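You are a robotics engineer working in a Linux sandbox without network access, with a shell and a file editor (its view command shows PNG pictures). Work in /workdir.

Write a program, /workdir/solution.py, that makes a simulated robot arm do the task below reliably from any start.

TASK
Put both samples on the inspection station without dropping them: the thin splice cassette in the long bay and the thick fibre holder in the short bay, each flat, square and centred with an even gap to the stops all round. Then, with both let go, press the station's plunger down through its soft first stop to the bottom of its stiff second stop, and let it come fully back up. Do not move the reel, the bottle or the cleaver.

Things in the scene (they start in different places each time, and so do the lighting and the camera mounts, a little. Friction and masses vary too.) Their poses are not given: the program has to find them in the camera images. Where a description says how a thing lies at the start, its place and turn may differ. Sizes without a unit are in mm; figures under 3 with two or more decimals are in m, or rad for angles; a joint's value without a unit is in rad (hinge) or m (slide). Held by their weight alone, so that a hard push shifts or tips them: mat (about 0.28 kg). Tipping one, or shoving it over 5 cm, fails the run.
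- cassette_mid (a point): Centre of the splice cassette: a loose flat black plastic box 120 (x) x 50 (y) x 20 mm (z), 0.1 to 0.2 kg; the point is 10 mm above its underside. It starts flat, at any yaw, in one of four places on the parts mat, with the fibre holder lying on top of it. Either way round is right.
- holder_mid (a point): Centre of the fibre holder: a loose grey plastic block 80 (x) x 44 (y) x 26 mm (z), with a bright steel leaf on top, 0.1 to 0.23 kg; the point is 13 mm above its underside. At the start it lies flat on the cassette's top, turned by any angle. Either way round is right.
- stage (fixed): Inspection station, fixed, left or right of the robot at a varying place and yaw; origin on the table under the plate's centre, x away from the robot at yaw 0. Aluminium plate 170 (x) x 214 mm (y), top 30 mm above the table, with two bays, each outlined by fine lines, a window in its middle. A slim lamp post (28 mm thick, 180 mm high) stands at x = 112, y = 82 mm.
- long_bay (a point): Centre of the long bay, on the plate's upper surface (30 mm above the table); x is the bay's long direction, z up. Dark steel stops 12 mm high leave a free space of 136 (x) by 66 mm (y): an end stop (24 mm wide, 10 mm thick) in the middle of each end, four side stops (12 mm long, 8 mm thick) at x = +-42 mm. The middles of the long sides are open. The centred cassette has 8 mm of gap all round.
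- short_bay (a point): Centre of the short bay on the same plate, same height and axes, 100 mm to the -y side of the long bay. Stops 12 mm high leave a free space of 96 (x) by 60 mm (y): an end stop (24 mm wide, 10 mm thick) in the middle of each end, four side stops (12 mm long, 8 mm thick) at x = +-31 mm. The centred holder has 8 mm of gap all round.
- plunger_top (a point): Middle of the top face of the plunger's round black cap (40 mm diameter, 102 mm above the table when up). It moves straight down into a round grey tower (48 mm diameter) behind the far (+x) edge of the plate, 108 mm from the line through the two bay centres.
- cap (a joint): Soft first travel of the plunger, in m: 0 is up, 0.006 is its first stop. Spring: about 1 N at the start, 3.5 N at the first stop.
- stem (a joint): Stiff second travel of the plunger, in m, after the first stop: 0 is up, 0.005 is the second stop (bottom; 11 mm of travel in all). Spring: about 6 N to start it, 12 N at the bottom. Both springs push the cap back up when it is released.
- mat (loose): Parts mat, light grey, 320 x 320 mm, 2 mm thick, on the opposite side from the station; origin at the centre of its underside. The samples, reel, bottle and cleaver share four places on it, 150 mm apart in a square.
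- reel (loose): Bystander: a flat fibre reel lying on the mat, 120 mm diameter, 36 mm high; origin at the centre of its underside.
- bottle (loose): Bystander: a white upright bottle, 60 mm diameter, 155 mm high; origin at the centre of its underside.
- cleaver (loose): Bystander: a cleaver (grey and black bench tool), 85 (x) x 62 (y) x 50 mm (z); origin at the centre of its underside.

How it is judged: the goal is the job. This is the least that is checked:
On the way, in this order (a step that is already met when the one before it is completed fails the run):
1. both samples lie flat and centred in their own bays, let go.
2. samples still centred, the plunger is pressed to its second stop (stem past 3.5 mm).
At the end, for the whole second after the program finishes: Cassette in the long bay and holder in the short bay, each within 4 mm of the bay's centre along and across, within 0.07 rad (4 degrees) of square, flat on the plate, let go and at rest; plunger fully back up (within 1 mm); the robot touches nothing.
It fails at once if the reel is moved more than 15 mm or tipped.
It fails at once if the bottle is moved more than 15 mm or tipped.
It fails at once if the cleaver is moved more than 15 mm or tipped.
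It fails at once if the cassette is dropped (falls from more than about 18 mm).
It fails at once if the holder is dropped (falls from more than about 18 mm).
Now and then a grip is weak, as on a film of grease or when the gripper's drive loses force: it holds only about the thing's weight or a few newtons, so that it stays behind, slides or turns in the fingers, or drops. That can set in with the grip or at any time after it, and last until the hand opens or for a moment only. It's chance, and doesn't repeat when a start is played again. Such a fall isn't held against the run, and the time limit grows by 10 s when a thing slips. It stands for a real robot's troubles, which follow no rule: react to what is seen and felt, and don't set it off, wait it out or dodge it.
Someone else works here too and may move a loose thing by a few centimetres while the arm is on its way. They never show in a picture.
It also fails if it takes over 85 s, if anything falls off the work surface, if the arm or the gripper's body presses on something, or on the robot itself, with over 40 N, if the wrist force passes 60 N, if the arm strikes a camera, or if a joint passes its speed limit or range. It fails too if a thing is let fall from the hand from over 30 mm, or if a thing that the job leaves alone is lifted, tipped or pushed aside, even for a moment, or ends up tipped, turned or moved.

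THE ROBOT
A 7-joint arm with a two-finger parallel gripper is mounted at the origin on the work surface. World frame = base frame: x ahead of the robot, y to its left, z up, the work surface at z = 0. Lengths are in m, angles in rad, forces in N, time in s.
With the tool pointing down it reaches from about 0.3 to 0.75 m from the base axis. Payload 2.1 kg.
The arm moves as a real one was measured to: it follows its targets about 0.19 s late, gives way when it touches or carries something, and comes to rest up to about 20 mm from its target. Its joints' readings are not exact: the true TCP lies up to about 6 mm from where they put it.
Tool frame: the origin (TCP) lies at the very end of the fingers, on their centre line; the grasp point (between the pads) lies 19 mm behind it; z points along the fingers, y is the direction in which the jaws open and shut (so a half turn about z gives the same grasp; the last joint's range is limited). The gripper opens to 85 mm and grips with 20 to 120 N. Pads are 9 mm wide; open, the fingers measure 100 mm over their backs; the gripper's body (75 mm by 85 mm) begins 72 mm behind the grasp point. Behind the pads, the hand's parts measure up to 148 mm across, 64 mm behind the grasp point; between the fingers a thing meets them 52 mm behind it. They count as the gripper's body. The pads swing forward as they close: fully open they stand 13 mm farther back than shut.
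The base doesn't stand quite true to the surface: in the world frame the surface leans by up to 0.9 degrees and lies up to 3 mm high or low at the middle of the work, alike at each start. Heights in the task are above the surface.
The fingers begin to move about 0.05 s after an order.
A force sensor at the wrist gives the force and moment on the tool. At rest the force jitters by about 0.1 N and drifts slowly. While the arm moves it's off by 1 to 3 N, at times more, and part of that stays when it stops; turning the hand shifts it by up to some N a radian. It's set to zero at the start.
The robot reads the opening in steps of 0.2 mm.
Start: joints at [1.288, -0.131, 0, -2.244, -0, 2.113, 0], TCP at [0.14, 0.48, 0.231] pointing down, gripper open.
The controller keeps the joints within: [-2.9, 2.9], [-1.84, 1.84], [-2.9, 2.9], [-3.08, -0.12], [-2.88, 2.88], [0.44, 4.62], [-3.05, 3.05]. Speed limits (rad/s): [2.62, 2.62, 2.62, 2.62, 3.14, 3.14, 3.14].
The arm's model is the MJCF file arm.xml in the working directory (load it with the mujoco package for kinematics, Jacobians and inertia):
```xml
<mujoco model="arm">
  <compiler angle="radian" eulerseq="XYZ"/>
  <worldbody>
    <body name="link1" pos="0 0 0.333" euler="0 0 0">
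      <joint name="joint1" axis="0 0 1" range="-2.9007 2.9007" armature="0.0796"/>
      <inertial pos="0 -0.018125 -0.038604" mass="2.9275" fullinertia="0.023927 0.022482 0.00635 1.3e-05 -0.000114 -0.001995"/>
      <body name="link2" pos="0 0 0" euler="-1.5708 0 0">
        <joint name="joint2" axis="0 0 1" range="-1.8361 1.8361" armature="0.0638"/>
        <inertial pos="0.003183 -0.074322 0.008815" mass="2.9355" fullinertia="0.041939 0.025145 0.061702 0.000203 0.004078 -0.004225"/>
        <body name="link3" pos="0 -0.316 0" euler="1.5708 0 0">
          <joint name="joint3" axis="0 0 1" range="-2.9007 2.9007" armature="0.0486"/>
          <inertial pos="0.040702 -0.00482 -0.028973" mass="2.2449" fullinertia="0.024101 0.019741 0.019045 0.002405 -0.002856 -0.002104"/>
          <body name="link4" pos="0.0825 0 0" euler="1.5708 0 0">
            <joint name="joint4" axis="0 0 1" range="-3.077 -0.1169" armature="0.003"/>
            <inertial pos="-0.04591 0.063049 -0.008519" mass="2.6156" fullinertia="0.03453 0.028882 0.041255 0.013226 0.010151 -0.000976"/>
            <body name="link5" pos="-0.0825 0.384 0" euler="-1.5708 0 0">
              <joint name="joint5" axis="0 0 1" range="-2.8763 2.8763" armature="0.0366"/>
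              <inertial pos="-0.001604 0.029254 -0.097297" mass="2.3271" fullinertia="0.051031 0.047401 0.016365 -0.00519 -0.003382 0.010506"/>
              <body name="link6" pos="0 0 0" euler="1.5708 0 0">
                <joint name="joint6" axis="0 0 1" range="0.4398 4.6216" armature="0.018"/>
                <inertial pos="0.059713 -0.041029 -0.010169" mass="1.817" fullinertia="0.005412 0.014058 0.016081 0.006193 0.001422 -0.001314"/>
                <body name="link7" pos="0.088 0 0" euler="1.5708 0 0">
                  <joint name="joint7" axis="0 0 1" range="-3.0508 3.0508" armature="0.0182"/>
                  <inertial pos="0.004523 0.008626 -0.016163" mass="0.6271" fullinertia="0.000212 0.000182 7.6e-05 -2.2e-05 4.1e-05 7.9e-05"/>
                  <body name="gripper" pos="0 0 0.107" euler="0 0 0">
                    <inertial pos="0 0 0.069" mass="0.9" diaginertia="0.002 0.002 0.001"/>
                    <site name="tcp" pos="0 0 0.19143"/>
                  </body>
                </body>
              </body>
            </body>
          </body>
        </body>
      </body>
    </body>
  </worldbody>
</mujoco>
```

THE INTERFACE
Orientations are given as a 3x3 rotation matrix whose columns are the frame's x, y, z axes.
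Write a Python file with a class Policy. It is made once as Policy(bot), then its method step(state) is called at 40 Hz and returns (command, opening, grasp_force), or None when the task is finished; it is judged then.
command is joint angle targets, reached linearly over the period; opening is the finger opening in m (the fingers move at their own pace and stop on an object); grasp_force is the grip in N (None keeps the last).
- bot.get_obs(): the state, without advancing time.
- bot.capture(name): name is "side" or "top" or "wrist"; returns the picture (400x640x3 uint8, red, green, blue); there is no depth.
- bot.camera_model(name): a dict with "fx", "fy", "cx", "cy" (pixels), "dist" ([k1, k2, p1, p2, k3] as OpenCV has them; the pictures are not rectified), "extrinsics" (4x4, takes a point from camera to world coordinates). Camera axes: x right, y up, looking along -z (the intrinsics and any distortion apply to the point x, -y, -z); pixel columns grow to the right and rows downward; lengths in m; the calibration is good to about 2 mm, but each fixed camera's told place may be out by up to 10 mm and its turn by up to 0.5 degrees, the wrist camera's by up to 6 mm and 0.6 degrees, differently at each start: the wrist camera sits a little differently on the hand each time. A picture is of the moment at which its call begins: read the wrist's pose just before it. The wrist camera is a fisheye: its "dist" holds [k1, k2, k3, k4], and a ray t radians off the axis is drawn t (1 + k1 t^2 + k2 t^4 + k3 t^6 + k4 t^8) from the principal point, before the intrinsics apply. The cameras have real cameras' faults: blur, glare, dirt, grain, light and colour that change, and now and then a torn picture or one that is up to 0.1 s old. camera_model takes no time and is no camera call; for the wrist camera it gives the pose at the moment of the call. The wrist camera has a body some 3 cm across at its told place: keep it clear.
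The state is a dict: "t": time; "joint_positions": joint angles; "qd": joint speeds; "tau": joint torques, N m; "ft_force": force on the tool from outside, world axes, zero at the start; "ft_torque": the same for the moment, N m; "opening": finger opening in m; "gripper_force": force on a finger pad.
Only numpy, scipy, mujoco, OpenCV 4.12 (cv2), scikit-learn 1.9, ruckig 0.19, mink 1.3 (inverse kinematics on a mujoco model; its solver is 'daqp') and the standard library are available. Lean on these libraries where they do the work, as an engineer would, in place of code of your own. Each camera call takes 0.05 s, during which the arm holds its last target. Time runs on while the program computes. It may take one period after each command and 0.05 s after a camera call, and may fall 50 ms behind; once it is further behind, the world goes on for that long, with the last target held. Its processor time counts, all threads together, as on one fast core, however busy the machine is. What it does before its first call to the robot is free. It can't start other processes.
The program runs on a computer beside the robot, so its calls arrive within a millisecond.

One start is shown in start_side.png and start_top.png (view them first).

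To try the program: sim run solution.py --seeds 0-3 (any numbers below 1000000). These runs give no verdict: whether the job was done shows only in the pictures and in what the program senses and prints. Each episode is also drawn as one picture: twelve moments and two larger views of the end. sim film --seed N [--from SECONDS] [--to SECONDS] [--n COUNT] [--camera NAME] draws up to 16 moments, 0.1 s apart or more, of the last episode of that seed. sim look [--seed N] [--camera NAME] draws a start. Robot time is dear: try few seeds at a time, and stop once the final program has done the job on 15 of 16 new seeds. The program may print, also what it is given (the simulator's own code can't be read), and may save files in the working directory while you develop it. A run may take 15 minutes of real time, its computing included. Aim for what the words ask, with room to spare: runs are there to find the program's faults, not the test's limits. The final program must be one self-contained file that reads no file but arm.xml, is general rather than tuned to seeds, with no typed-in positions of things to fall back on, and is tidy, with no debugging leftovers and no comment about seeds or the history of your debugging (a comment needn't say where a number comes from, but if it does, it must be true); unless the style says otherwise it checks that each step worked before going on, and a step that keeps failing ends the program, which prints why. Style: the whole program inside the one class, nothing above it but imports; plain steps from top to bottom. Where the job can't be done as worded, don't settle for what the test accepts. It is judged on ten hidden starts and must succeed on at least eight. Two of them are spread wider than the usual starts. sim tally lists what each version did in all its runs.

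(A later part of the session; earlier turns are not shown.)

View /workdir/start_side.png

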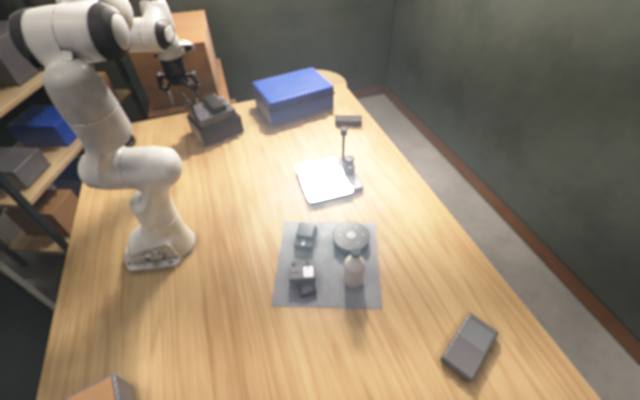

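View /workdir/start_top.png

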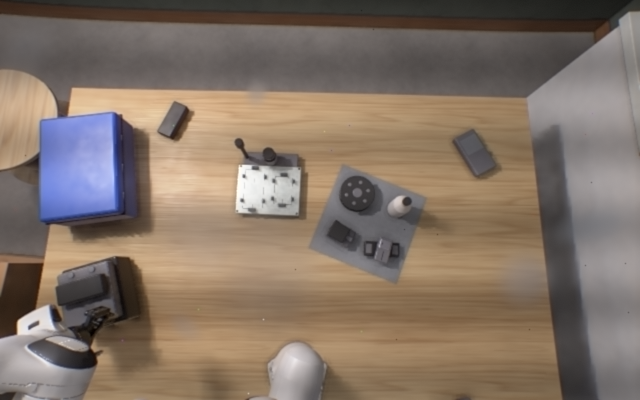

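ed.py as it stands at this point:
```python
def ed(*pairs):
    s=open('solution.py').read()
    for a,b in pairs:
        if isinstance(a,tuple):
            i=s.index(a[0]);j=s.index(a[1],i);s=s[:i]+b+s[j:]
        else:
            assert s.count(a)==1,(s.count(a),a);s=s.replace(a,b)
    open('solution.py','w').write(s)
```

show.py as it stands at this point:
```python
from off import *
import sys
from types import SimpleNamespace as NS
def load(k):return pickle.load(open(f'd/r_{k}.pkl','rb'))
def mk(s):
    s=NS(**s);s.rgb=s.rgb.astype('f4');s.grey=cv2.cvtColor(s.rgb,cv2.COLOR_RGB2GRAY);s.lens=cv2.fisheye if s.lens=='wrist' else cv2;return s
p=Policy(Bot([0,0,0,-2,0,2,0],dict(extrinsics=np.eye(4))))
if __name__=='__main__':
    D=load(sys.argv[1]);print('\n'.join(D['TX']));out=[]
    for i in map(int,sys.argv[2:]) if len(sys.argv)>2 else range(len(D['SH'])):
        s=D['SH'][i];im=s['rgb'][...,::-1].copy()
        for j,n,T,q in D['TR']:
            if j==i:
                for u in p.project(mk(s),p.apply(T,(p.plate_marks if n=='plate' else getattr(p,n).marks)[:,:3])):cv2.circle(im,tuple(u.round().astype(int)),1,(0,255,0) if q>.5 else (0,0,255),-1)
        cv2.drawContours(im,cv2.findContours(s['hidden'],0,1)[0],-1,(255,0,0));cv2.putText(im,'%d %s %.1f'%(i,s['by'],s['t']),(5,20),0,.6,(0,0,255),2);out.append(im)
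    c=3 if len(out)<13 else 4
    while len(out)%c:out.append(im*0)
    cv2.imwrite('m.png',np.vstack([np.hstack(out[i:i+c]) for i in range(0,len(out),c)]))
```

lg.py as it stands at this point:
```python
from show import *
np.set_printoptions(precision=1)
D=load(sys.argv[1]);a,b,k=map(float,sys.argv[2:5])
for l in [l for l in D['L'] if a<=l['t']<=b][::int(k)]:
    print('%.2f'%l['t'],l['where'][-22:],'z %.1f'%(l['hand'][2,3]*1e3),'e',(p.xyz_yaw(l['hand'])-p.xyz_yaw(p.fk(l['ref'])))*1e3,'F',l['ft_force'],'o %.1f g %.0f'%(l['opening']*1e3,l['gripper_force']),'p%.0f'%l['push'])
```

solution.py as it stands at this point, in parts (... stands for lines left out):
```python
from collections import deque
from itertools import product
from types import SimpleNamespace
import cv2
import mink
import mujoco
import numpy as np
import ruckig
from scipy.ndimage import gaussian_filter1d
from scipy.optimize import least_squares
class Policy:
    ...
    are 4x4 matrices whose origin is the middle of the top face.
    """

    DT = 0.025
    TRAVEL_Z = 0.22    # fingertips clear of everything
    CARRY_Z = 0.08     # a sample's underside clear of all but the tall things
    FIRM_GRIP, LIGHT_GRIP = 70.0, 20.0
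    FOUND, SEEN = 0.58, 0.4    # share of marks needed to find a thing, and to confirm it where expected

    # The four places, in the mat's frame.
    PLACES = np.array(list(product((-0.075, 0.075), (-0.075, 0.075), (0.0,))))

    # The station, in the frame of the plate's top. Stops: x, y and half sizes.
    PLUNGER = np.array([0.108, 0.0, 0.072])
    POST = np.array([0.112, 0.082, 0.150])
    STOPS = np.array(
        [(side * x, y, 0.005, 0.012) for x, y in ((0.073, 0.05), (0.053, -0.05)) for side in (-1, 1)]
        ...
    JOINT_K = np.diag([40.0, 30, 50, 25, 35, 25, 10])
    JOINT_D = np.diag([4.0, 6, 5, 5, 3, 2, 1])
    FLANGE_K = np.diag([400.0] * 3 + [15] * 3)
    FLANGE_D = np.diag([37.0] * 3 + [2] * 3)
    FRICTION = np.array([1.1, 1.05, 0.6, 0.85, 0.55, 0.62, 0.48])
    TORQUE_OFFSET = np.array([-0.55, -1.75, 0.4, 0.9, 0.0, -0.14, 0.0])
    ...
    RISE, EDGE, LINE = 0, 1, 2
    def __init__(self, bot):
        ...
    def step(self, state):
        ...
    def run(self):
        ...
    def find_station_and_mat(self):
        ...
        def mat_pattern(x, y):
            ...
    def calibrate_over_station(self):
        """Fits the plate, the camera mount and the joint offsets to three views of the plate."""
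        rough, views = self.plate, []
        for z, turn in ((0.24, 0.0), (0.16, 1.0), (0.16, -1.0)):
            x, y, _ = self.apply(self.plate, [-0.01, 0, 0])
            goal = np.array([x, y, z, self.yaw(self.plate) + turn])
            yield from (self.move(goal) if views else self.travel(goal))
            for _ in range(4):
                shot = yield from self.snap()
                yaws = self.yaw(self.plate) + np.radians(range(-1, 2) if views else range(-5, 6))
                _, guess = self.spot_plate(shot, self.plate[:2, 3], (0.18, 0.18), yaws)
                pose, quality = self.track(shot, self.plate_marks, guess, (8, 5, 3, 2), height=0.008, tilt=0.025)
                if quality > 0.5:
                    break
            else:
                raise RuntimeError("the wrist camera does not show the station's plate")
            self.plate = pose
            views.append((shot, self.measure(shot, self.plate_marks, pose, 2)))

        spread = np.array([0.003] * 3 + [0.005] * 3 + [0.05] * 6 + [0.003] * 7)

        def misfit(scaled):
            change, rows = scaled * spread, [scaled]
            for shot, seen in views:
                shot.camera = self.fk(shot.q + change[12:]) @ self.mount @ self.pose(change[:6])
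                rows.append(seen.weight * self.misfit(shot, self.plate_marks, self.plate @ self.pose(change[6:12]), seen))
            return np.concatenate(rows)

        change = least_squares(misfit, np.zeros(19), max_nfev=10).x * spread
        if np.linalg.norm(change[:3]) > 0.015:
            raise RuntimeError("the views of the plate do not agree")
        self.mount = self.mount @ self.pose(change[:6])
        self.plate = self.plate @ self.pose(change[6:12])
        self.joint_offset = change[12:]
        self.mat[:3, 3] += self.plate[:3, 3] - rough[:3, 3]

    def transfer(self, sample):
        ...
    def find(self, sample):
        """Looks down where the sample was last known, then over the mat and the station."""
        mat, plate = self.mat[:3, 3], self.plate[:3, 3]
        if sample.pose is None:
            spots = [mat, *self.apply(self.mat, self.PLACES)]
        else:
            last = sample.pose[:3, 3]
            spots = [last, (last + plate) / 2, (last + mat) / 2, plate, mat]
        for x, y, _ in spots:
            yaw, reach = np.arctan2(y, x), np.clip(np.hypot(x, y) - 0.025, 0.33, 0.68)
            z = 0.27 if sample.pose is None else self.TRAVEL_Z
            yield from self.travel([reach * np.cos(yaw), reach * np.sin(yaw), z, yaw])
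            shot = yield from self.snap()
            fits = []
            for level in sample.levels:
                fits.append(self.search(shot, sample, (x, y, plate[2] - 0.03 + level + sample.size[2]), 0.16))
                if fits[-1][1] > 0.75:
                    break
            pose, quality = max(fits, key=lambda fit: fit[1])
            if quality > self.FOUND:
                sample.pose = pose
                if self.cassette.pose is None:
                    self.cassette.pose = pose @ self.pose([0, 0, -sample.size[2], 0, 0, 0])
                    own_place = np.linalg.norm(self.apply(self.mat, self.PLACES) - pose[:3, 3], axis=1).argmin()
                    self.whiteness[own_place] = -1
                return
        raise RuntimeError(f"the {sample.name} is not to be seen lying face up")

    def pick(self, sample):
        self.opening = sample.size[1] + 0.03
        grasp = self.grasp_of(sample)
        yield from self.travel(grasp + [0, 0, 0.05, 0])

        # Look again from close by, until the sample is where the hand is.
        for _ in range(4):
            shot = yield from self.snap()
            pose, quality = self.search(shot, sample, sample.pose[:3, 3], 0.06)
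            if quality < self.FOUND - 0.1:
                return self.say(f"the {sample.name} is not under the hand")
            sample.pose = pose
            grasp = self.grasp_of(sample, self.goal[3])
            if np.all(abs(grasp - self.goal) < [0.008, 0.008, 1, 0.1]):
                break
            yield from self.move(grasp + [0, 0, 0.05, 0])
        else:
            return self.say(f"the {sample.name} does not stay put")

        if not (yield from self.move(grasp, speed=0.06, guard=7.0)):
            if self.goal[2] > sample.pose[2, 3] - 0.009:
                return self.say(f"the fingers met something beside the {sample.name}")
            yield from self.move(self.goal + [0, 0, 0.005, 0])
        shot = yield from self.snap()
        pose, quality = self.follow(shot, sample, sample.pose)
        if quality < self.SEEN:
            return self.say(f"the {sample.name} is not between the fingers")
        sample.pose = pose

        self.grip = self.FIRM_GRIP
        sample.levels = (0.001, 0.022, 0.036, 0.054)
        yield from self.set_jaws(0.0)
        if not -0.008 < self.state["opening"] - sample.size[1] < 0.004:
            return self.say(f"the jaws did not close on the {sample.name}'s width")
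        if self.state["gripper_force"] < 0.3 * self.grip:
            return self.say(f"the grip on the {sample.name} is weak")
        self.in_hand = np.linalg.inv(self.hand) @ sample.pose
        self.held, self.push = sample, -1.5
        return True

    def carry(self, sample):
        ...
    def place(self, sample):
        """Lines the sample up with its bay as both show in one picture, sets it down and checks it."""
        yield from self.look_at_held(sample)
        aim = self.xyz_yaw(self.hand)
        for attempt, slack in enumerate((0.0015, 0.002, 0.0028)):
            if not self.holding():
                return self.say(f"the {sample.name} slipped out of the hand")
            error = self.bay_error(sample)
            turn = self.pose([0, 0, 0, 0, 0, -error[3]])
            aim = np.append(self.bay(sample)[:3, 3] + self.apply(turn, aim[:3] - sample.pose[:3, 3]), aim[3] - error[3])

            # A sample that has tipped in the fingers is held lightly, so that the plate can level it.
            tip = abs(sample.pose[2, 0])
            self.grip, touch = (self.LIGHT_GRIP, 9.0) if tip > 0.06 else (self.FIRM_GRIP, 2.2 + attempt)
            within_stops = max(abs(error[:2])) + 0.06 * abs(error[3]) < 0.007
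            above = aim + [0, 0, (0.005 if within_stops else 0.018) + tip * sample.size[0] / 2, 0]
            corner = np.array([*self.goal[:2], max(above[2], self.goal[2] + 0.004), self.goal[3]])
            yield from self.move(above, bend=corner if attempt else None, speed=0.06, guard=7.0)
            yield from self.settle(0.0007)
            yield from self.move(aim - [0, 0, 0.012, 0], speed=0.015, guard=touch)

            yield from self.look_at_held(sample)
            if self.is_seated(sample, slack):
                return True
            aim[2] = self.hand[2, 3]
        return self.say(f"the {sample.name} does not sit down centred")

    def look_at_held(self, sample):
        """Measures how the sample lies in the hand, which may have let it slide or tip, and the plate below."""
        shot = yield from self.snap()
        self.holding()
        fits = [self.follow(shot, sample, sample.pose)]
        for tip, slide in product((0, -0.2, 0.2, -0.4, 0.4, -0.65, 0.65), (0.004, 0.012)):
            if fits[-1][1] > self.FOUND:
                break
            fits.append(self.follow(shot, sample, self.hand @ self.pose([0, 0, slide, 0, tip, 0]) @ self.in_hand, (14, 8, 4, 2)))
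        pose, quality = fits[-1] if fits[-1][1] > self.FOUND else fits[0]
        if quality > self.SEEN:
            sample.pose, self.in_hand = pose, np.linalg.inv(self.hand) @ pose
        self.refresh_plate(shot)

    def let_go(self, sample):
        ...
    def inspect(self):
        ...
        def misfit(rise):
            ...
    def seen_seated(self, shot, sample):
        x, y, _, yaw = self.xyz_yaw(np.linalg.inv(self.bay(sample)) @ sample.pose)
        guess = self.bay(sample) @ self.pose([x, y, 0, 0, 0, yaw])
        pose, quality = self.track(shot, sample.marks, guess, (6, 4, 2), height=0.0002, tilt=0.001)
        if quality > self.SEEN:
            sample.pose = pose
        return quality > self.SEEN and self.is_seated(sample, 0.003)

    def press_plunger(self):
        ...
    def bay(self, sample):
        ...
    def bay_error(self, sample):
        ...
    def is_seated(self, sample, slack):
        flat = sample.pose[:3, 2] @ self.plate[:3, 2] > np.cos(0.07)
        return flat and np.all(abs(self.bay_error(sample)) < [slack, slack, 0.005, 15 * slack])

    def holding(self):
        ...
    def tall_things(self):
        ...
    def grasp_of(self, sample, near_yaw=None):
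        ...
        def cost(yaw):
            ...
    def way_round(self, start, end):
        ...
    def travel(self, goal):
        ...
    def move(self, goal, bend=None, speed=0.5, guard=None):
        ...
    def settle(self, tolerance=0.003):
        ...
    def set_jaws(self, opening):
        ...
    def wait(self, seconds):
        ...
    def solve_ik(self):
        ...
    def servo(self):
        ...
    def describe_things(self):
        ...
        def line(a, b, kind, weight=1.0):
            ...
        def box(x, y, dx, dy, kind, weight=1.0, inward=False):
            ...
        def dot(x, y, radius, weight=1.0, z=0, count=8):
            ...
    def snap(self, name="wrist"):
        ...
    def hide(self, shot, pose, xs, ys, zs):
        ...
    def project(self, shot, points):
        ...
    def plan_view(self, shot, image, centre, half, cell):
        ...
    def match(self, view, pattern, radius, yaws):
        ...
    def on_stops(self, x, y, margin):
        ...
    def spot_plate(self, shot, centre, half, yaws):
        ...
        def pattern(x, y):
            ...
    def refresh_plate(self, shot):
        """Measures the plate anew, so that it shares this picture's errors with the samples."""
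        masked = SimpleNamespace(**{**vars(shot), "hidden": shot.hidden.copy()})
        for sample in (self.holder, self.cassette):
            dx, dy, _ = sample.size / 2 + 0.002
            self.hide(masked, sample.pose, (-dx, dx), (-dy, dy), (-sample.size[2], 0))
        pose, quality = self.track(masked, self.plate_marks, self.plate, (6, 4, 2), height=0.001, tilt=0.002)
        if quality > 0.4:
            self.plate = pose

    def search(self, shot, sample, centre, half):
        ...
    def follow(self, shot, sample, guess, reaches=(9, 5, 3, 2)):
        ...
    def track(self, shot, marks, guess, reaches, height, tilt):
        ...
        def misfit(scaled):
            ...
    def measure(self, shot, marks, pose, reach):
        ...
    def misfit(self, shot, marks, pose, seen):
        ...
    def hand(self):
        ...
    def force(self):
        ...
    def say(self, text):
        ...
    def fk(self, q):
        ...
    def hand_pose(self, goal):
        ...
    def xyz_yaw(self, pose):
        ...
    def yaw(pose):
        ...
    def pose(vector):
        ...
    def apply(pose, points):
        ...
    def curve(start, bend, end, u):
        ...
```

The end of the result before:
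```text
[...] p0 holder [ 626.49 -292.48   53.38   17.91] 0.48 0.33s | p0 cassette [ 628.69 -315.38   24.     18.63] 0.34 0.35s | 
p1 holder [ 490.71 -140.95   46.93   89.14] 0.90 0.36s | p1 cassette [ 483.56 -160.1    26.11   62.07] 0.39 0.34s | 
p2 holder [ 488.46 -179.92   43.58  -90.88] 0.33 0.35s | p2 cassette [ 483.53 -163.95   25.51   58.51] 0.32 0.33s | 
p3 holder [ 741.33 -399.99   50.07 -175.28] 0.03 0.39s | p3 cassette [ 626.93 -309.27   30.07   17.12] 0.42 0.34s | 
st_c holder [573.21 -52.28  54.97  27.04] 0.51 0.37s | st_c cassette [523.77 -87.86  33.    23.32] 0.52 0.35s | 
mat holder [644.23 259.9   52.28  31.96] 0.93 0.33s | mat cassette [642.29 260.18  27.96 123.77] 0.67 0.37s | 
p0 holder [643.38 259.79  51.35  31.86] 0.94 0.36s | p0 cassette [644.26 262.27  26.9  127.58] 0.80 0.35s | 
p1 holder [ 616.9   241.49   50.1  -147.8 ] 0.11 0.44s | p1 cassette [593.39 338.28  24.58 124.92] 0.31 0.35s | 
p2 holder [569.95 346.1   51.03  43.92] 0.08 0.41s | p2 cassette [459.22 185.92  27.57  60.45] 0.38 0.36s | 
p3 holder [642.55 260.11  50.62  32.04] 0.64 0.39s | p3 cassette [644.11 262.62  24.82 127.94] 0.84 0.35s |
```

```bash
cd /workdir; python - <<'E'
from ed import ed
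ed(("    FOUND, SEEN = 0.58, 0.4    # share of marks needed to find a thing, and to confirm it where expected\n",
"\n    # Share of its marks that a thing must show: in a wide search, in a narrow one, and just where expected.\n    FOUND, NEAR, SEEN = 0.68, 0.52, 0.38\n"),
("self.FOUND - 0.1","self.NEAR"),("fits[-1][1] > 0.75","fits[-1][1] > 0.8"),
("            if fits[-1][1] > self.FOUND:","            if fits[-1][1] > self.NEAR:"),("if fits[-1][1] > self.FOUND else","if fits[-1][1] > self.NEAR else"),
("if quality > 0.5:","if quality > self.NEAR:"),("if quality > 0.4:","if quality > self.SEEN:"))
E
sh go.sh 6-11 | grep -v drawn
cat > st.py <<'E'
from show import *
np.set_printoptions(precision=1)
for k in range(int(sys.argv[1]),int(sys.argv[2])+1):
    D=load(k);Q={}
    for i,n,T,q in D['TR']:Q.setdefault(D['SH'][i]['by'][:4]+'-'+n[0],[]).append(q)
    pl=[l['hand'][2,3] for l in D['L'] if 'press' in l['where']]
    zs=[[l['hand'][2,3] for l in D['L'] if 'carry' in l['where'] and a<l['opening']<a+.006] for a in(.038,.044)]
    print(k,*['%s %.2f'%(a,min(v)) for a,v in Q.items()],'n',len(D['SH']),'bot %.1f'%((min(pl)-[t[2] for t in D['TR'] if t[1]=='plate'][-1][2,3]-.061)*1e3) if pl else '',[round(max(z),2).item() for z in zs if z],[t.split()[-1] for t in D['TX'] if 'cap' in t])
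E
python st.py 5 10
```

```text
seed 6: ran (46.87 s, 0.79 s of it while the program computed)
  peaks (forces smoothed over 0.04 s; joint_speed as a share of its limit): {'wrist_N': 23.01, 'joint_speed': 0.58}
  printed:
    45.5 s: done
    log 7 err [array([ 0.1, -0. , -0. , -0.3]), array([ 0.8,  0.1,  0. , -0. ])]
seed 7: ran (44.98 s, 0.7 s of it while the program computed)
  peaks (forces smoothed over 0.04 s; joint_speed as a share of its limit): {'wrist_N': 22.25, 'joint_speed': 0.62}
  printed:
    43.6 s: done
    log 5 err [array([ 1.8, -0.1, -0. , -0. ]), array([ 1.2, -0.2, -0. ,  0.1])]
seed 8: ran (45.6 s, 0.7 s of it while the program computed)
  peaks (forces smoothed over 0.04 s; joint_speed as a share of its limit): {'wrist_N': 22.95, 'joint_speed': 0.66}
  printed:
    44.2 s: done
    log 6 err [array([ 0.5, -0.5, -0. , -0.1]), array([ 0.8,  0.1, -0. , -0.1])]
seed 9: ran (47.5 s, 0.68 s of it while the program computed)
  peaks (forces smoothed over 0.04 s; joint_speed as a share of its limit): {'wrist_N': 22.49, 'joint_speed': 0.55}
  printed:
    46.1 s: done
    log 8 err [array([ 0.5, -0.8, -0. ,  0.1]), array([ 1. , -0.6, -0. , -0. ])]
seed 10: ran (48.26 s, 0.68 s of it while the program computed)
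  peaks (forces smoothed over 0.04 s; joint_speed as a share of its limit): {'wrist_N': 22.21, 'joint_speed': 0.66}
  printed:
    46.9 s: done
    log 9 err [array([-0. , -0.4,  0. , -0.4]), array([ 1.5,  0.3,  0. , -0.2])]
seed 11: ran (47.78 s, 0.71 s of it while the program computed)
  peaks (forces smoothed over 0.04 s; joint_speed as a share of its limit): {'wrist_N': 22.09, 'joint_speed': 0.61}
  printed:
    46.4 s: done
    log 10 err [array([ 1. ,  1.4, -0. , -0.4]), array([ 1.3,  1. ,  0. , -0.1])]
6 run
5 cali-p 0.89 find-h 0.96 pick-h 0.71 look-h 0.78 look-p 0.72 find-c 0.91 pick-c 0.66 look-c 0.86 insp-p 0.91 insp-h 0.91 insp-c 0.76 n 16 bot -1.2 [0.09, 0.09] ['-0.3', '-0.3']
6 cali-p 0.81 find-h 0.91 pick-h 0.78 look-h 0.74 look-p 0.65 find-c 0.91 pick-c 0.69 look-c 0.82 insp-p 0.91 insp-h 0.83 insp-c 0.83 n 16 bot -1.0 [0.09, 0.09] ['-0.4', '-0.3']
7 cali-p 0.90 find-h 0.95 pick-h 0.70 look-h 0.82 look-p 0.75 find-c 0.91 pick-c 0.70 look-c 0.77 insp-p 0.83 insp-h 0.77 insp-c 0.76 n 16 bot -3.3 [0.09, 0.09] ['0.1', '0.3']
8 cali-p 0.80 find-h 0.97 pick-h 0.67 look-h 0.66 look-p 0.63 find-c 0.90 pick-c 0.76 look-c 0.78 insp-p 0.88 insp-h 0.90 insp-c 0.83 n 16 bot -2.1 [0.09, 0.09] ['-0.4', '-0.4']
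9 cali-p 0.80 find-h 0.90 pick-h 0.74 look-h 0.82 look-p 0.76 find-c 0.96 pick-c 0.80 look-c 0.83 insp-p 0.91 insp-h 0.85 insp-c 0.74 n 16 bot 3.2 [0.09, 0.09] ['0.0', '-0.1']
10 cali-p 0.80 find-h 0.90 pick-h 0.83 look-h 0.72 look-p 0.68 find-c 0.91 pick-c 0.73 look-c 0.80 insp-p 0.84 insp-h 0.92 insp-c 0.80 n 16 bot 2.4 [0.09, 0.09] ['-0.5', '-0.5']
```

View /workdir/pics/film_26_7.png

```bash
cd /workdir; python show.py 5; python lg.py 5 16 20.5 3; for k in 6 7 8 9 10; do python show.py $k | grep -E "seated|find|pick"; done
```

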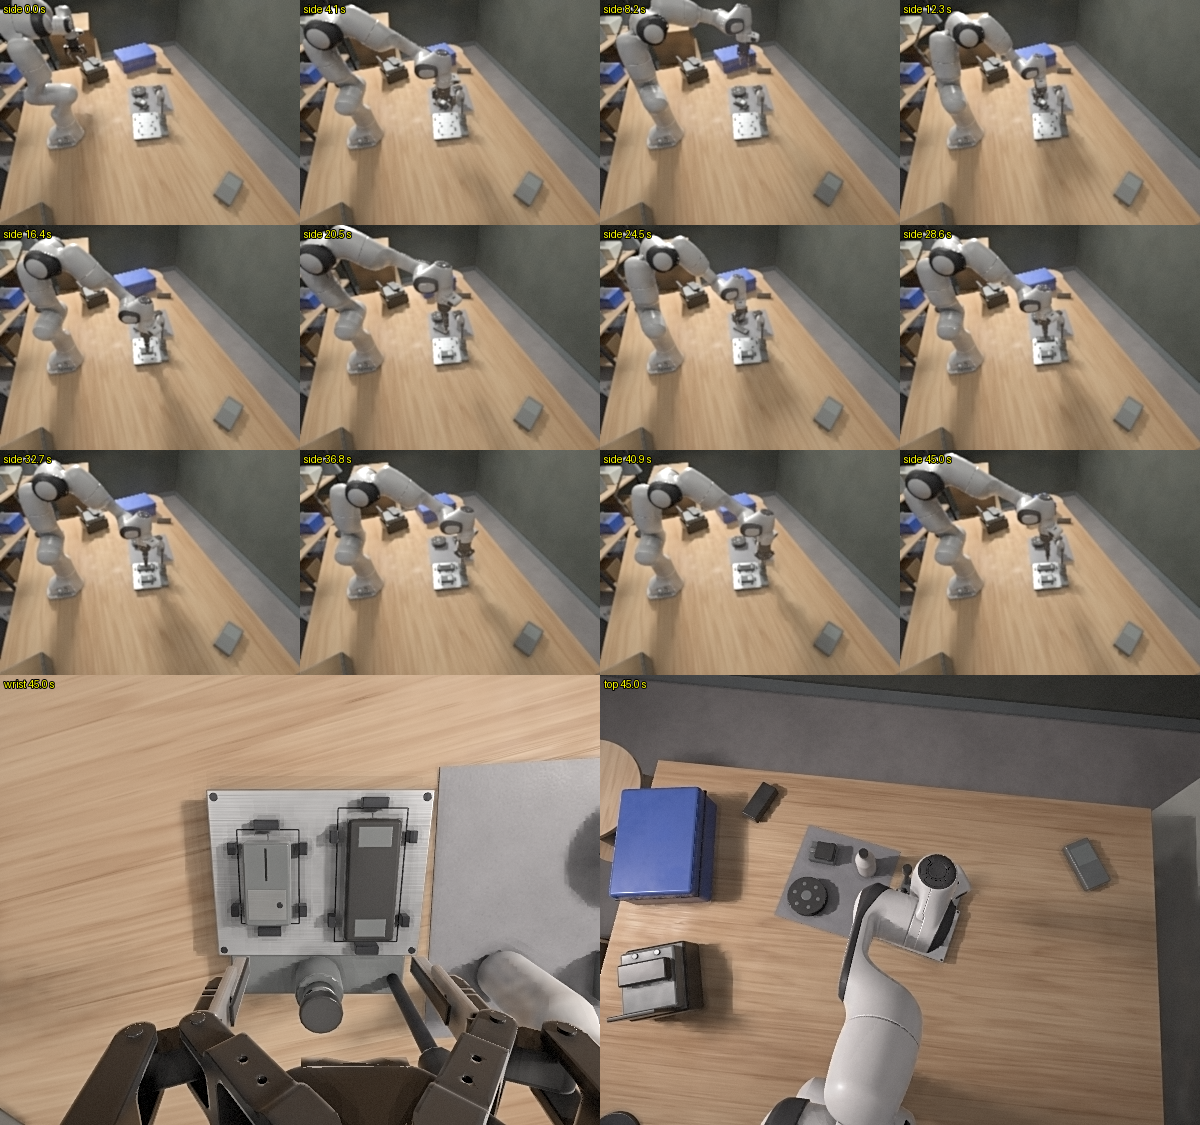

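```text
2.5 #1 calibrate_over_station track plate [ 469.5 -109.7   31.5  -13.9] tilt [-0.6  0. ] q 0.94
4.0 #2 calibrate_over_station track plate [ 470.5 -106.2   31.2  -13.8] tilt [-0.7 -0.4] q 0.89
6.0 #3 calibrate_over_station track plate [ 466.9 -108.1   31.6  -13.8] tilt [-0.6  0.3] q 0.91
8.2 #4 find search holder [499.5 108.5  49.  -52.7] tilt [ 0. -0.] q 0.96
10.8 #5 pick search holder [498.6 108.9  50.3 -52.4] tilt [0. 0.] q 0.89
12.5 #6 pick track holder [498.1 109.   50.5 -52.5] tilt [-0.  0.] q 0.74
12.5 #6 pick track holder [498.1 109.   50.2 -52.5] tilt [-2.  -2.3] q 0.71
16.1 #7 look_at_held track holder [ 454.5 -155.3   88.8  -14.1] tilt [-0. -0.] q 0.81
16.1 #7 look_at_held track holder [ 453.8 -155.2   89.9  -14. ] tilt [ 0.7 -4. ] q 0.81
16.1 #7 look_at_held track plate [ 467.1 -105.8   30.7  -14.1] tilt [-0.5 -0.4] q 0.80
18.1 #8 look_at_held track holder [ 455.6 -154.8   56.9  -14.1] tilt [-0. -0.] q 0.78
18.1 #8 look_at_held track holder [ 455.6 -154.8   56.5  -14.1] tilt [-0.3 -3.2] q 0.84
18.1 #8 look_at_held track plate [ 467.1 -105.8   30.5  -14.2] tilt [-0.5 -0.4] q 0.73
18.1    seated holder True [ 1.  -0.1  0.9  0. ]
21.5 #9 find search cassette [498.3 106.5  23.8 124.8] tilt [ 0. -0.] q 0.91
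24.0 #10 pick search cassette [497.4 106.4  24.2 124.8] tilt [-0. -0.] q 0.92
25.8 #11 pick track cassette [496.9 106.3  24.6 124.8] tilt [-0.  0.] q 0.68
25.8 #11 pick track cassette [496.9 106.3  24.5 124.8] tilt [-0.3 -0.2] q 0.66
29.1 #12 look_at_held track cassette [479.  -58.4  82.2 166. ] tilt [-0. -0.] q 0.86
29.1 #12 look_at_held track cassette [479.1 -58.4  82.  166. ] tilt [-0.3 -0.7] q 0.86
29.1 #12 look_at_held track plate [ 468.  -105.5   29.7  -14.2] tilt [-0.5 -0.4] q 0.85
31.8 #13 look_at_held track cassette [480.8 -57.7  51.8 166. ] tilt [-0.  0.] q 0.87
31.8 #13 look_at_held track cassette [480.9 -57.7  51.4 166. ] tilt [-0.5 -0.3] q 0.87
31.8 #13 look_at_held track plate [ 467.8 -105.3   30.4  -14.1] tilt [-0.5 -0.4] q 0.72
31.8    seated cassette True [ 1.1 -0.5  0.9  0.2]
34.0 #14 inspect track plate [ 467.6 -105.5   30.4  -14.2] tilt [-0.5 -0.5] q 0.93
34.0 #14 inspect track holder [ 456.8 -154.7   55.9  -14.1] tilt [-0.5 -0.5] q 0.96
34.0    seated holder True [ 1.7 -0.1 -0.   0.1]
34.0 #14 inspect track cassette [480.8 -57.6  50.9 165.9] tilt [-0.5 -0.5] q 0.77
34.0    seated cassette True [ 1.2 -0.2 -0.   0.1]
34.0 cap -0.3
43.6 #15 inspect track plate [ 467.6 -105.5   30.4  -14.2] tilt [-0.5 -0.5] q 0.91
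43.6 #15 inspect track holder [ 456.8 -154.7   55.9  -14.2] tilt [-0.5 -0.5] q 0.91
43.6    seated holder True [ 1.8 -0.1 -0.  -0. ]
43.6 #15 inspect track cassette [480.8 -57.7  50.9 166. ] tilt [-0.5 -0.5] q 0.76
43.6    seated cassette True [ 1.2 -0.2 -0.   0.1]
43.6 cap -0.3
43.6 SAY done
16.07 transfer/place/move z 69.4 e [-0.1 -0.5 -0.   0.3] F [-1.2 -2.9 -1.4] o 40.6 g 74 p-2
16.15 transfer/place/move z 69.4 e [-0.1 -0.5 -0.   0.3] F [-1.  -2.8 -1.3] o 40.6 g 74 p-2
16.23 transfer/place/move z 69.4 e [-0.1 -0.5 -0.   0.4] F [-1.2 -3.  -1.7] o 40.6 g 74 p-2
16.30 transfer/place/move z 69.3 e [-0.1 -0.3  0.2  0.6] F [-1.2 -2.9 -1.1] o 40.6 g 74 p-2
16.38 transfer/place/move z 68.6 e [-0.  -0.2  0.4  1. ] F [-1.1 -3.  -0.8] o 40.6 g 74 p-2
16.45 transfer/place/move z 66.6 e [ 0.2 -0.1  0.4  1.4] F [-0.4 -3.4 -0.9] o 40.6 g 74 p-2
16.52 transfer/place/move z 63.5 e [0.1 0.1 0.2 1.8] F [-0.2 -3.  -0.8] o 40.6 g 74 p-2
16.60 transfer/place/move z 59.4 e [-0.1  0.2 -0.2  2. ] F [-1.  -3.3 -1.1] o 40.6 g 74 p-2
16.68 transfer/place/move z 55.1 e [-0.4  0.2 -0.3  2. ] F [ 0.  -2.7 -1.1] o 40.6 g 74 p-2
16.75 transfer/place/move z 51.1 e [-0.5  0.2 -0.2  2.1] F [-0.4 -3.  -2.1] o 40.6 g 74 p-2
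16.82 transfer/place/move z 47.8 e [-0.4  0.1  0.1  2.2] F [-0.6 -2.9 -1.5] o 40.6 g 74 p-2
16.90 transfer/place/move z 45.3 e [ 0.1 -0.   0.4  2.2] F [-1.  -3.4 -1.4] o 40.6 g 74 p-2
16.98 transfer/place/move z 43.5 e [ 0.4 -0.2  0.4  2.2] F [-1.1 -3.3 -1.8] o 40.6 g 74 p-2
17.05 transfer/place/move z 42.4 e [ 0.4 -0.2  0.2  2.2] F [-0.9 -3.1 -1.8] o 40.6 g 74 p-2
17.12 transfer/place/settle z 41.9 e [ 0.3 -0.1 -0.1  2.2] F [-0.9 -3.2 -1.8] o 40.6 g 74 p-2
17.20 transfer/place/move z 41.9 e [ 0.3 -0.1 -0.   2.2] F [-0.9 -3.2 -1.6] o 40.6 g 74 p-2
17.27 transfer/place/move z 41.9 e [ 0.3 -0.1 -0.   2.2] F [-0.9 -3.3 -1.8] o 40.6 g 74 p-2
17.35 transfer/place/move z 41.9 e [ 0.3 -0.1 -0.   2.2] F [-1.  -3.1 -1.5] o 40.6 g 74 p-2
17.43 transfer/place/move z 41.8 e [ 0.3 -0.1  0.1  2.2] F [-1.1 -3.2 -1.5] o 40.6 g 74 p-2
17.50 transfer/place/move z 41.7 e [ 0.2 -0.1  0.3  2.2] F [-0.9 -3.2 -1.5] o 40.6 g 74 p-2
17.57 transfer/place/move z 41.3 e [ 0.1 -0.1  0.4  2.2] F [-0.8 -3.1 -1.1] o 40.6 g 74 p-2
17.65 transfer/place/move z 40.5 e [ 0.2 -0.1  0.4  2.2] F [-0.7 -3.2 -1.3] o 40.6 g 74 p-2
17.73 transfer/place/move z 39.2 e [ 0.3 -0.1  0.1  2.2] F [-1.  -3.2 -1.5] o 40.6 g 74 p-2
17.80 transfer/place/move z 37.7 e [ 0.3 -0.1 -0.2  2.2] F [-1.3 -2.8 -0.4] o 40.6 g 74 p-2
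17.88 transfer/place/move z 37.6 e [ 0.7 -0.3  0.8  2.2] F [-1.2 -3.   0. ] o 40.6 g 74 p-2
17.95 transfer/place/move z 37.6 e [ 0.7 -0.3  1.9  2.2] F [-1.4 -2.6  1.3] o 40.6 g 74 p-2
18.18 ansfer/let_go/set_jaws z 37.5 e [ 1.6 -0.6 -0.   2.2] F [-1.9 -2.7  3.2] o 40.6 g 74 p0
18.25 ansfer/let_go/set_jaws z 37.5 e [ 1.6 -0.6 -0.1  2.2] F [-1.1 -3.2  0.1] o 46.5 g 0 p0
18.32 ansfer/let_go/set_jaws z 37.5 e [ 1.6 -0.6 -0.1  2.2] F [-1.4 -3.   0.2] o 57.8 g 0 p0
18.40 ansfer/let_go/set_jaws z 37.5 e [ 1.6 -0.6 -0.1  2.2] F [-1.3 -3.1  0.3] o 65.8 g 0 p0
18.48 ansfer/let_go/set_jaws z 37.5 e [ 1.6 -0.6 -0.1  2.2] F [-1.2 -3.2  0.1] o 66.0 g 0 p0
18.55 transfer/let_go/move z 37.5 e [ 1.6 -0.6 -0.1  2.2] F [-1.2 -3.2  0.2] o 66.0 g 0 p0
18.62 transfer/let_go/move z 37.4 e [ 1.4 -0.5 -0.2  2.2] F [-0.6 -3.2 -0. ] o 66.0 g 0 p0
18.70 transfer/let_go/move z 37.7 e [ 0.7 -0.3 -0.4  2.2] F [-1.3 -2.9 -0.5] o 66.0 g 0 p0
18.77 transfer/let_go/move z 39.9 e [ 0.3 -0.1 -0.6  2.2] F [-0.7 -3.2 -1.1] o 66.0 g 0 p0
18.85 transfer/let_go/move z 44.8 e [ 0.2 -0.1 -0.8  2.2] F [ 0.4 -3.2  0.4] o 66.0 g 0 p0
18.93 transfer/let_go/move z 51.9 e [ 0.  -0.1 -1.   2.2] F [-1.2 -2.9  1. ] o 66.0 g 0 p0
19.00 transfer/let_go/move z 59.8 e [-0.2 -0.  -1.2  2.2] F [-0.5 -3.4 -0.5] o 66.0 g 0 p0
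19.07 transfer/let_go/move z 67.4 e [-0.3  0.  -1.1  2.2] F [-0.6 -3.   0.4] o 66.0 g 0 p0
19.15 transfer/let_go/move z 73.3 e [-0.4  0.  -0.8  2.2] F [ 0.2 -3.7  0.4] o 66.0 g 0 p0
19.23 transfer/let_go/move z 76.5 e [-0.4  0.  -0.4  2.2] F [-0.5 -3.3  0.2] o 66.0 g 0 p0
19.30 nsfer/find/travel/move z 77.7 e [-0.4  0.1  0.1  2.2] F [-0.7 -3.1  0.1] o 66.0 g 0 p0
19.38 nsfer/find/travel/move z 77.8 e [-0.4  0.   0.1  2.3] F [-0.8 -2.8 -0.4] o 66.0 g 0 p0
19.45 nsfer/find/travel/move z 79.0 e [ 0.1 -0.1  0.1  2.3] F [-1.3 -3.3 -1.6] o 66.0 g 0 p0
19.52 nsfer/find/travel/move z 84.6 e [ 0.6 -0.3 -0.1  2.3] F [-1.6 -2.4 -3.1] o 66.0 g 0 p0
19.60 nsfer/find/travel/move z 97.6 e [ 0.9 -0.3 -0.5  2.4] F [-0.1 -3.2 -2.2] o 66.0 g 0 p0
19.68 nsfer/find/travel/move z 117.8 e [ 1.  -0.4 -0.9  2.4] F [-0.8 -2.5 -2. ] o 66.0 g 0 p0
19.75 nsfer/find/travel/move z 142.3 e [ 0.8 -0.3 -1.1  2.4] F [-0.6 -4.   0.7] o 66.0 g 0 p0
19.82 nsfer/find/travel/move z 167.7 e [ 0.4 -0.1 -1.1  2.5] F [-1.2 -1.8  0.6] o 66.0 g 0 p0
19.90 nsfer/find/travel/move z 190.8 e [-0.2  0.1 -0.8  2.6] F [-0.5 -2.2  2.1] o 66.0 g 0 p0
19.98 nsfer/find/travel/move z 208.0 e [-0.8  0.3 -0.2  2.7] F [-0.8 -3.1  1.6] o 66.0 g 0 p0
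20.05 nsfer/find/travel/move z 217.4 e [-1.1  0.4  0.5  2.6] F [-0.7 -2.8  1.9] o 66.0 g 0 p0
20.12 nsfer/find/travel/move z 220.6 e [-0.9  0.4  0.8  2.6] F [-1.2 -2.8  0.8] o 66.0 g 0 p0
20.20 nsfer/find/travel/move z 220.8 e [-0.7  0.3  0.8  2.7] F [-1.2 -2.7 -0.3] o 66.0 g 0 p0
20.27 nsfer/find/travel/move z 220.8 e [-0.4  1.   0.8  1.5] F [-1.1 -3.6 -0.1] o 66.0 g 0 p0
20.35 nsfer/find/travel/move z 220.5 e [ 0.3  2.4  0.5 -1.5] F [-1.9 -4.2  0.2] o 66.0 g 0 p0
20.43 nsfer/find/travel/move z 219.9 e [ 0.7  2.9 -0.1  0.4] F [-1.6 -3.8 -0.4] o 66.0 g 0 p0
20.50 nsfer/find/travel/move z 219.3 e [ 0.4  1.6 -0.7  3.4] F [-2.  -5.7 -1.2] o 66.0 g 0 p0
7.5 #4 find search holder [534.9 -48.   54.8 -78. ] tilt [ 0. -0.] q 0.91
10.6 #5 pick search holder [536.  -46.5  50.3 -78. ] tilt [-0. -0.] q 0.82
12.3 #6 pick track holder [535.8 -45.1  47.4 -77.7] tilt [-0.  0.] q 0.78
12.3 #6 pick track holder [536.4 -46.8  50.4 -77.8] tilt [-5.   0.1] q 0.87
18.2    seated holder True [ 1.1 -0.1 -1.5 -0.1]
21.5 #9 find search cassette [538.5 -50.8  23.1 110.5] tilt [-0. -0.] q 0.91
24.0 #10 pick search cassette [537.3 -50.4  24.  110.6] tilt [ 0. -0.] q 0.95
25.7 #11 pick track cassette [536.9 -50.3  24.3 110.6] tilt [ 0. -0.] q 0.70
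25.7 #11 pick track cassette [536.8 -50.2  24.7 110.7] tilt [-0.9 -0.7] q 0.69
32.4    seated cassette True [ 0.6 -0.2  1.7 -0.2]
34.6    seated holder True [ 0.4 -0.5 -0.  -0.2]
34.6    seated cassette True [ 0.9  0.1 -0.  -0.2]
44.2    seated holder True [ 0.5 -0.5 -0.  -0.1]
44.2    seated cassette True [ 0.8  0.1 -0.  -0.1]
7.8 #4 find search holder [ 434.3 -147.8   49.   -78.8] tilt [ 0. -0.] q 0.95
10.3 #5 pick search holder [ 434.7 -147.6   50.4  -78.7] tilt [-0. -0.] q 0.79
12.0 #6 pick track holder [ 434.5 -147.4   51.   -78.7] tilt [-0. -0.] q 0.71
12.0 #6 pick track holder [ 434.1 -146.7   52.3  -78.6] tilt [-2.  -2.3] q 0.70
18.3    seated holder True [ 0.1  0.3  0.7 -0.2]
21.9 #9 find search cassette [ 438.6 -163.1   24.6  111.9] tilt [ 0. -0.] q 0.91
24.3 #10 pick search cassette [ 438.1 -163.    25.2  111.9] tilt [-0.  0.] q 0.94
26.0 #11 pick track cassette [ 437.8 -163.    25.6  111.8] tilt [-0.  0.] q 0.71
26.0 #11 pick track cassette [ 437.8 -163.    25.4  111.8] tilt [-0.9 -0.2] q 0.70
33.5    seated cassette True [ 0.7 -0.1  0.9 -0.1]
35.7    seated holder True [ 0.3  0.  -0.  -0.3]
35.7    seated cassette True [ 0.8  0.1  0.  -0. ]
45.5    seated holder True [ 0.1 -0.  -0.  -0.3]
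45.5    seated cassette True [ 0.8  0.1  0.  -0. ]
8.5 #4 find search holder [430.1 187.5  48.  174.8] tilt [-0. -0.] q 0.97
10.7 #5 pick search holder [428.8 186.4  50.9 175. ] tilt [-0.  0.] q 0.82
12.4 #6 pick track holder [428.6 186.2  51.  175.1] tilt [-0.  0.] q 0.69
12.4 #6 pick track holder [426.9 186.   53.1 175.1] tilt [0.7 8.3] q 0.67
19.6    seated holder True [ 1.  -0.9 -0.2  0.1]
23.5 #9 find search cassette [432.  195.6  26.4  68.4] tilt [-0. -0.] q 0.90
25.8 #10 pick search cassette [432.  195.3  25.7  68.7] tilt [-0. -0.] q 0.92
27.6 #11 pick track cassette [432.1 195.   26.5  68.6] tilt [-0. -0.] q 0.76
27.6 #11 pick track cassette [432.1 195.2  25.9  68.5] tilt [-1.8 -0.1] q 0.78
34.3    seated cassette True [ 0.7 -0.8  1.   0.1]
36.5    seated holder True [ 0.5 -0.8 -0.   0.2]
36.5    seated cassette True [ 1.  -0.6  0.  -0.1]
46.1    seated holder True [ 0.5 -0.8 -0.   0.1]
46.1    seated cassette True [ 1.  -0.6 -0.  -0. ]
7.9 #4 find search holder [ 365.4 -369.    38.8   21.8] tilt [-0. -0.] q 0.90
10.4 #5 pick search holder [ 366.2 -367.1   42.2   22. ] tilt [ 0. -0.] q 0.90
12.1 #6 pick track holder [ 366.1 -367.    43.    22. ] tilt [-0.  0.] q 0.78
12.1 #6 pick track holder [ 365.9 -367.1   43.4   22. ] tilt [0.4 0.5] q 0.74
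19.4    seated holder True [-0.1 -0.   1.2 -0.2]
23.2 #9 find search cassette [ 374.5 -370.2   17.3  169.8] tilt [ 0. -0.] q 0.96
25.5 #10 pick search cassette [ 374.6 -369.9   17.7  169.9] tilt [ 0. -0.] q 0.80
27.2 #11 pick track cassette [ 374.7 -369.7   17.7  169.9] tilt [ 0. -0.] q 0.80
27.2 #11 pick track cassette [ 374.7 -369.7   17.7  169.9] tilt [ 0.  -0.2] q 0.80
35.4    seated cassette True [ 1.2  0.3  1.2 -0.2]
37.6    seated holder True [ 0.  -0.4 -0.  -0.3]
37.6    seated cassette True [ 1.4  0.3  0.  -0.1]
46.9    seated holder True [-0.  -0.4  0.  -0.4]
46.9    seated cassette True [ 1.5  0.3  0.  -0.2]
8.1 #4 find search holder [ 565.9 -215.7   44.9  -41.5] tilt [ 0. -0.] q 0.90
10.2 #5 pick search holder [ 566.6 -215.3   45.7  -41.7] tilt [ 0. -0.] q 0.89
11.9 #6 pick track holder [ 566.6 -215.2   45.8  -41.6] tilt [ 0. -0.] q 0.83
11.9 #6 pick track holder [ 565.9 -214.9   47.2  -41.5] tilt [ 0.1 -2.2] q 0.90
18.6    seated holder True [ 0.4  1.   0.8 -0.2]
22.3 #9 find search cassette [ 577.6 -213.1   19.3   24.9] tilt [0. 0.] q 0.91
24.6 #10 pick search cassette [ 578.4 -212.7   19.7   25.1] tilt [0. 0.] q 0.83
26.4 #11 pick track cassette [ 578.6 -212.5   19.7   25. ] tilt [0. 0.] q 0.73
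26.4 #11 pick track cassette [ 578.4 -212.7   20.6   25.2] tilt [ 0.8 -0.1] q 0.76
34.9    seated cassette True [1.1 0.9 0.6 0. ]
37.1    seated holder True [ 0.9  1.4  0.  -0.4]
37.1    seated cassette True [ 1.3  1.   0.  -0.1]
46.4    seated holder True [ 1.   1.4 -0.  -0.4]
46.4    seated cassette True [ 1.3  1.   0.  -0.1]
```

```bash
cd /workdir; python - <<'E'
from ed import ed
ed(('''self.grip, touch = (self.LIGHT_GRIP, 9.0) if tip > 0.06 else (self.FIRM_GRIP, 2.2 + attempt)''',
'''self.grip, touch, speed = (self.LIGHT_GRIP, 9.0, 0.02) if tip > 0.06 else (self.FIRM_GRIP, 1.4 + attempt, 0.008)'''),
("speed=0.015, guard=touch","speed=speed, guard=touch"),
("[slack, slack, 0.005, 15 * slack]","[slack, slack, slack + 0.002, 15 * slack]"))
E
cat > inj.py <<'E'
_D = Policy
class Policy(_D):
    did = ()
    def once(s, k):
        if k in s.did: return False
        s.did += (k,); return True
    def carry(s, x):
        m = MODE.get(x.name)
        if m == 'behind' and s.once(x.name):
            s.opening = .07; yield from s.wait(.3); g = s.goal.copy(); h = s.held; s.held = None
            yield from s.move(g + [0, 0, .03, 0]); s.opening = 0; yield from s.wait(.4); s.held = h
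        return (yield from super().carry(x))
    def move(s, goal, bend=None, speed=.5, guard=None):
        g = super().move(goal, bend, speed, guard); n = 0
        hit = speed == .3 and s.held and MODE.get(s.held.name) == 'drop' and s.once(s.held.name)
        while True:
            try: next(g)
            except StopIteration as e: return e.value
            n += 1
            if hit: s.opening = .065 if 28 < n < 40 else 0
            yield
    def place(s, x):
        m = MODE.get(x.name)
        if m in ('side', 'end') and s.once(x.name):
            d = s.plate[:3, :3] @ ([.003, -.014, 0] if m == 'side' else [-.016, .002, 0])
            yield from s.move(s.goal + [d[0], d[1], -.015, .05], speed=.06); yield from s.settle(); h = s.held; s.held = None
            yield from s.set_jaws(.07); yield from s.move(s.goal + [0, 0, .03, 0]); yield from s.set_jaws(0); s.held = h
        if m == 'tip' and s.once(x.name):
            g = s.goal.copy(); d = s.plate[:3, :3] @ [-.015, 0, 0]; s.grip = 20
            yield from s.move(g + [d[0], d[1], -.012, 0], speed=.06); yield from s.move(g + [d[0], d[1], -.036, 0], speed=.02, guard=22); yield from s.wait(.6); s.grip = 70
            yield from s.move(g, speed=.06)
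        return (yield from super().place(x))
E
run(){ cat solution.py devtail.py inj.py > dev$1.py; echo "MODE=$2" >> dev$1.py; sim run dev$1.py --seeds $1; }
run 12 "dict(holder='side',cassette='tip')"; run 13 "dict(holder='behind',cassette='drop')"
```

```text
seed 12: ran (70.77 s, 1.27 s of it while the program computed)
  peaks (forces smoothed over 0.04 s; joint_speed as a share of its limit): {'wrist_N': 22.06, 'joint_speed': 0.63}
  printed:
    22.7 s: the holder slipped out of the hand
    69.4 s: done
    log 11 err [array([ 1.1, -0.3, -0. , -0.2]), array([ 0.3, -0.5,  0. ,  0.4])]
seed 12 drawn, picture: /workdir/pics/film_27_12.png
1 run
seed 13: ran (73.99 s, 1.19 s of it while the program computed)
  peaks (forces smoothed over 0.04 s; joint_speed as a share of its limit): {'wrist_N': 22.55, 'joint_speed': 0.57}
  printed:
    14.8 s: the holder slipped out of the hand
    44.3 s: the cassette slipped out of the hand
    72.6 s: done
    log 12 err [array([-0.2,  0.1, -0. ,  0. ]), array([ 0.6, -0.5,  0. ,  0.4])]
seed 13 drawn, picture: /workdir/pics/film_28_13.png
1 run
```

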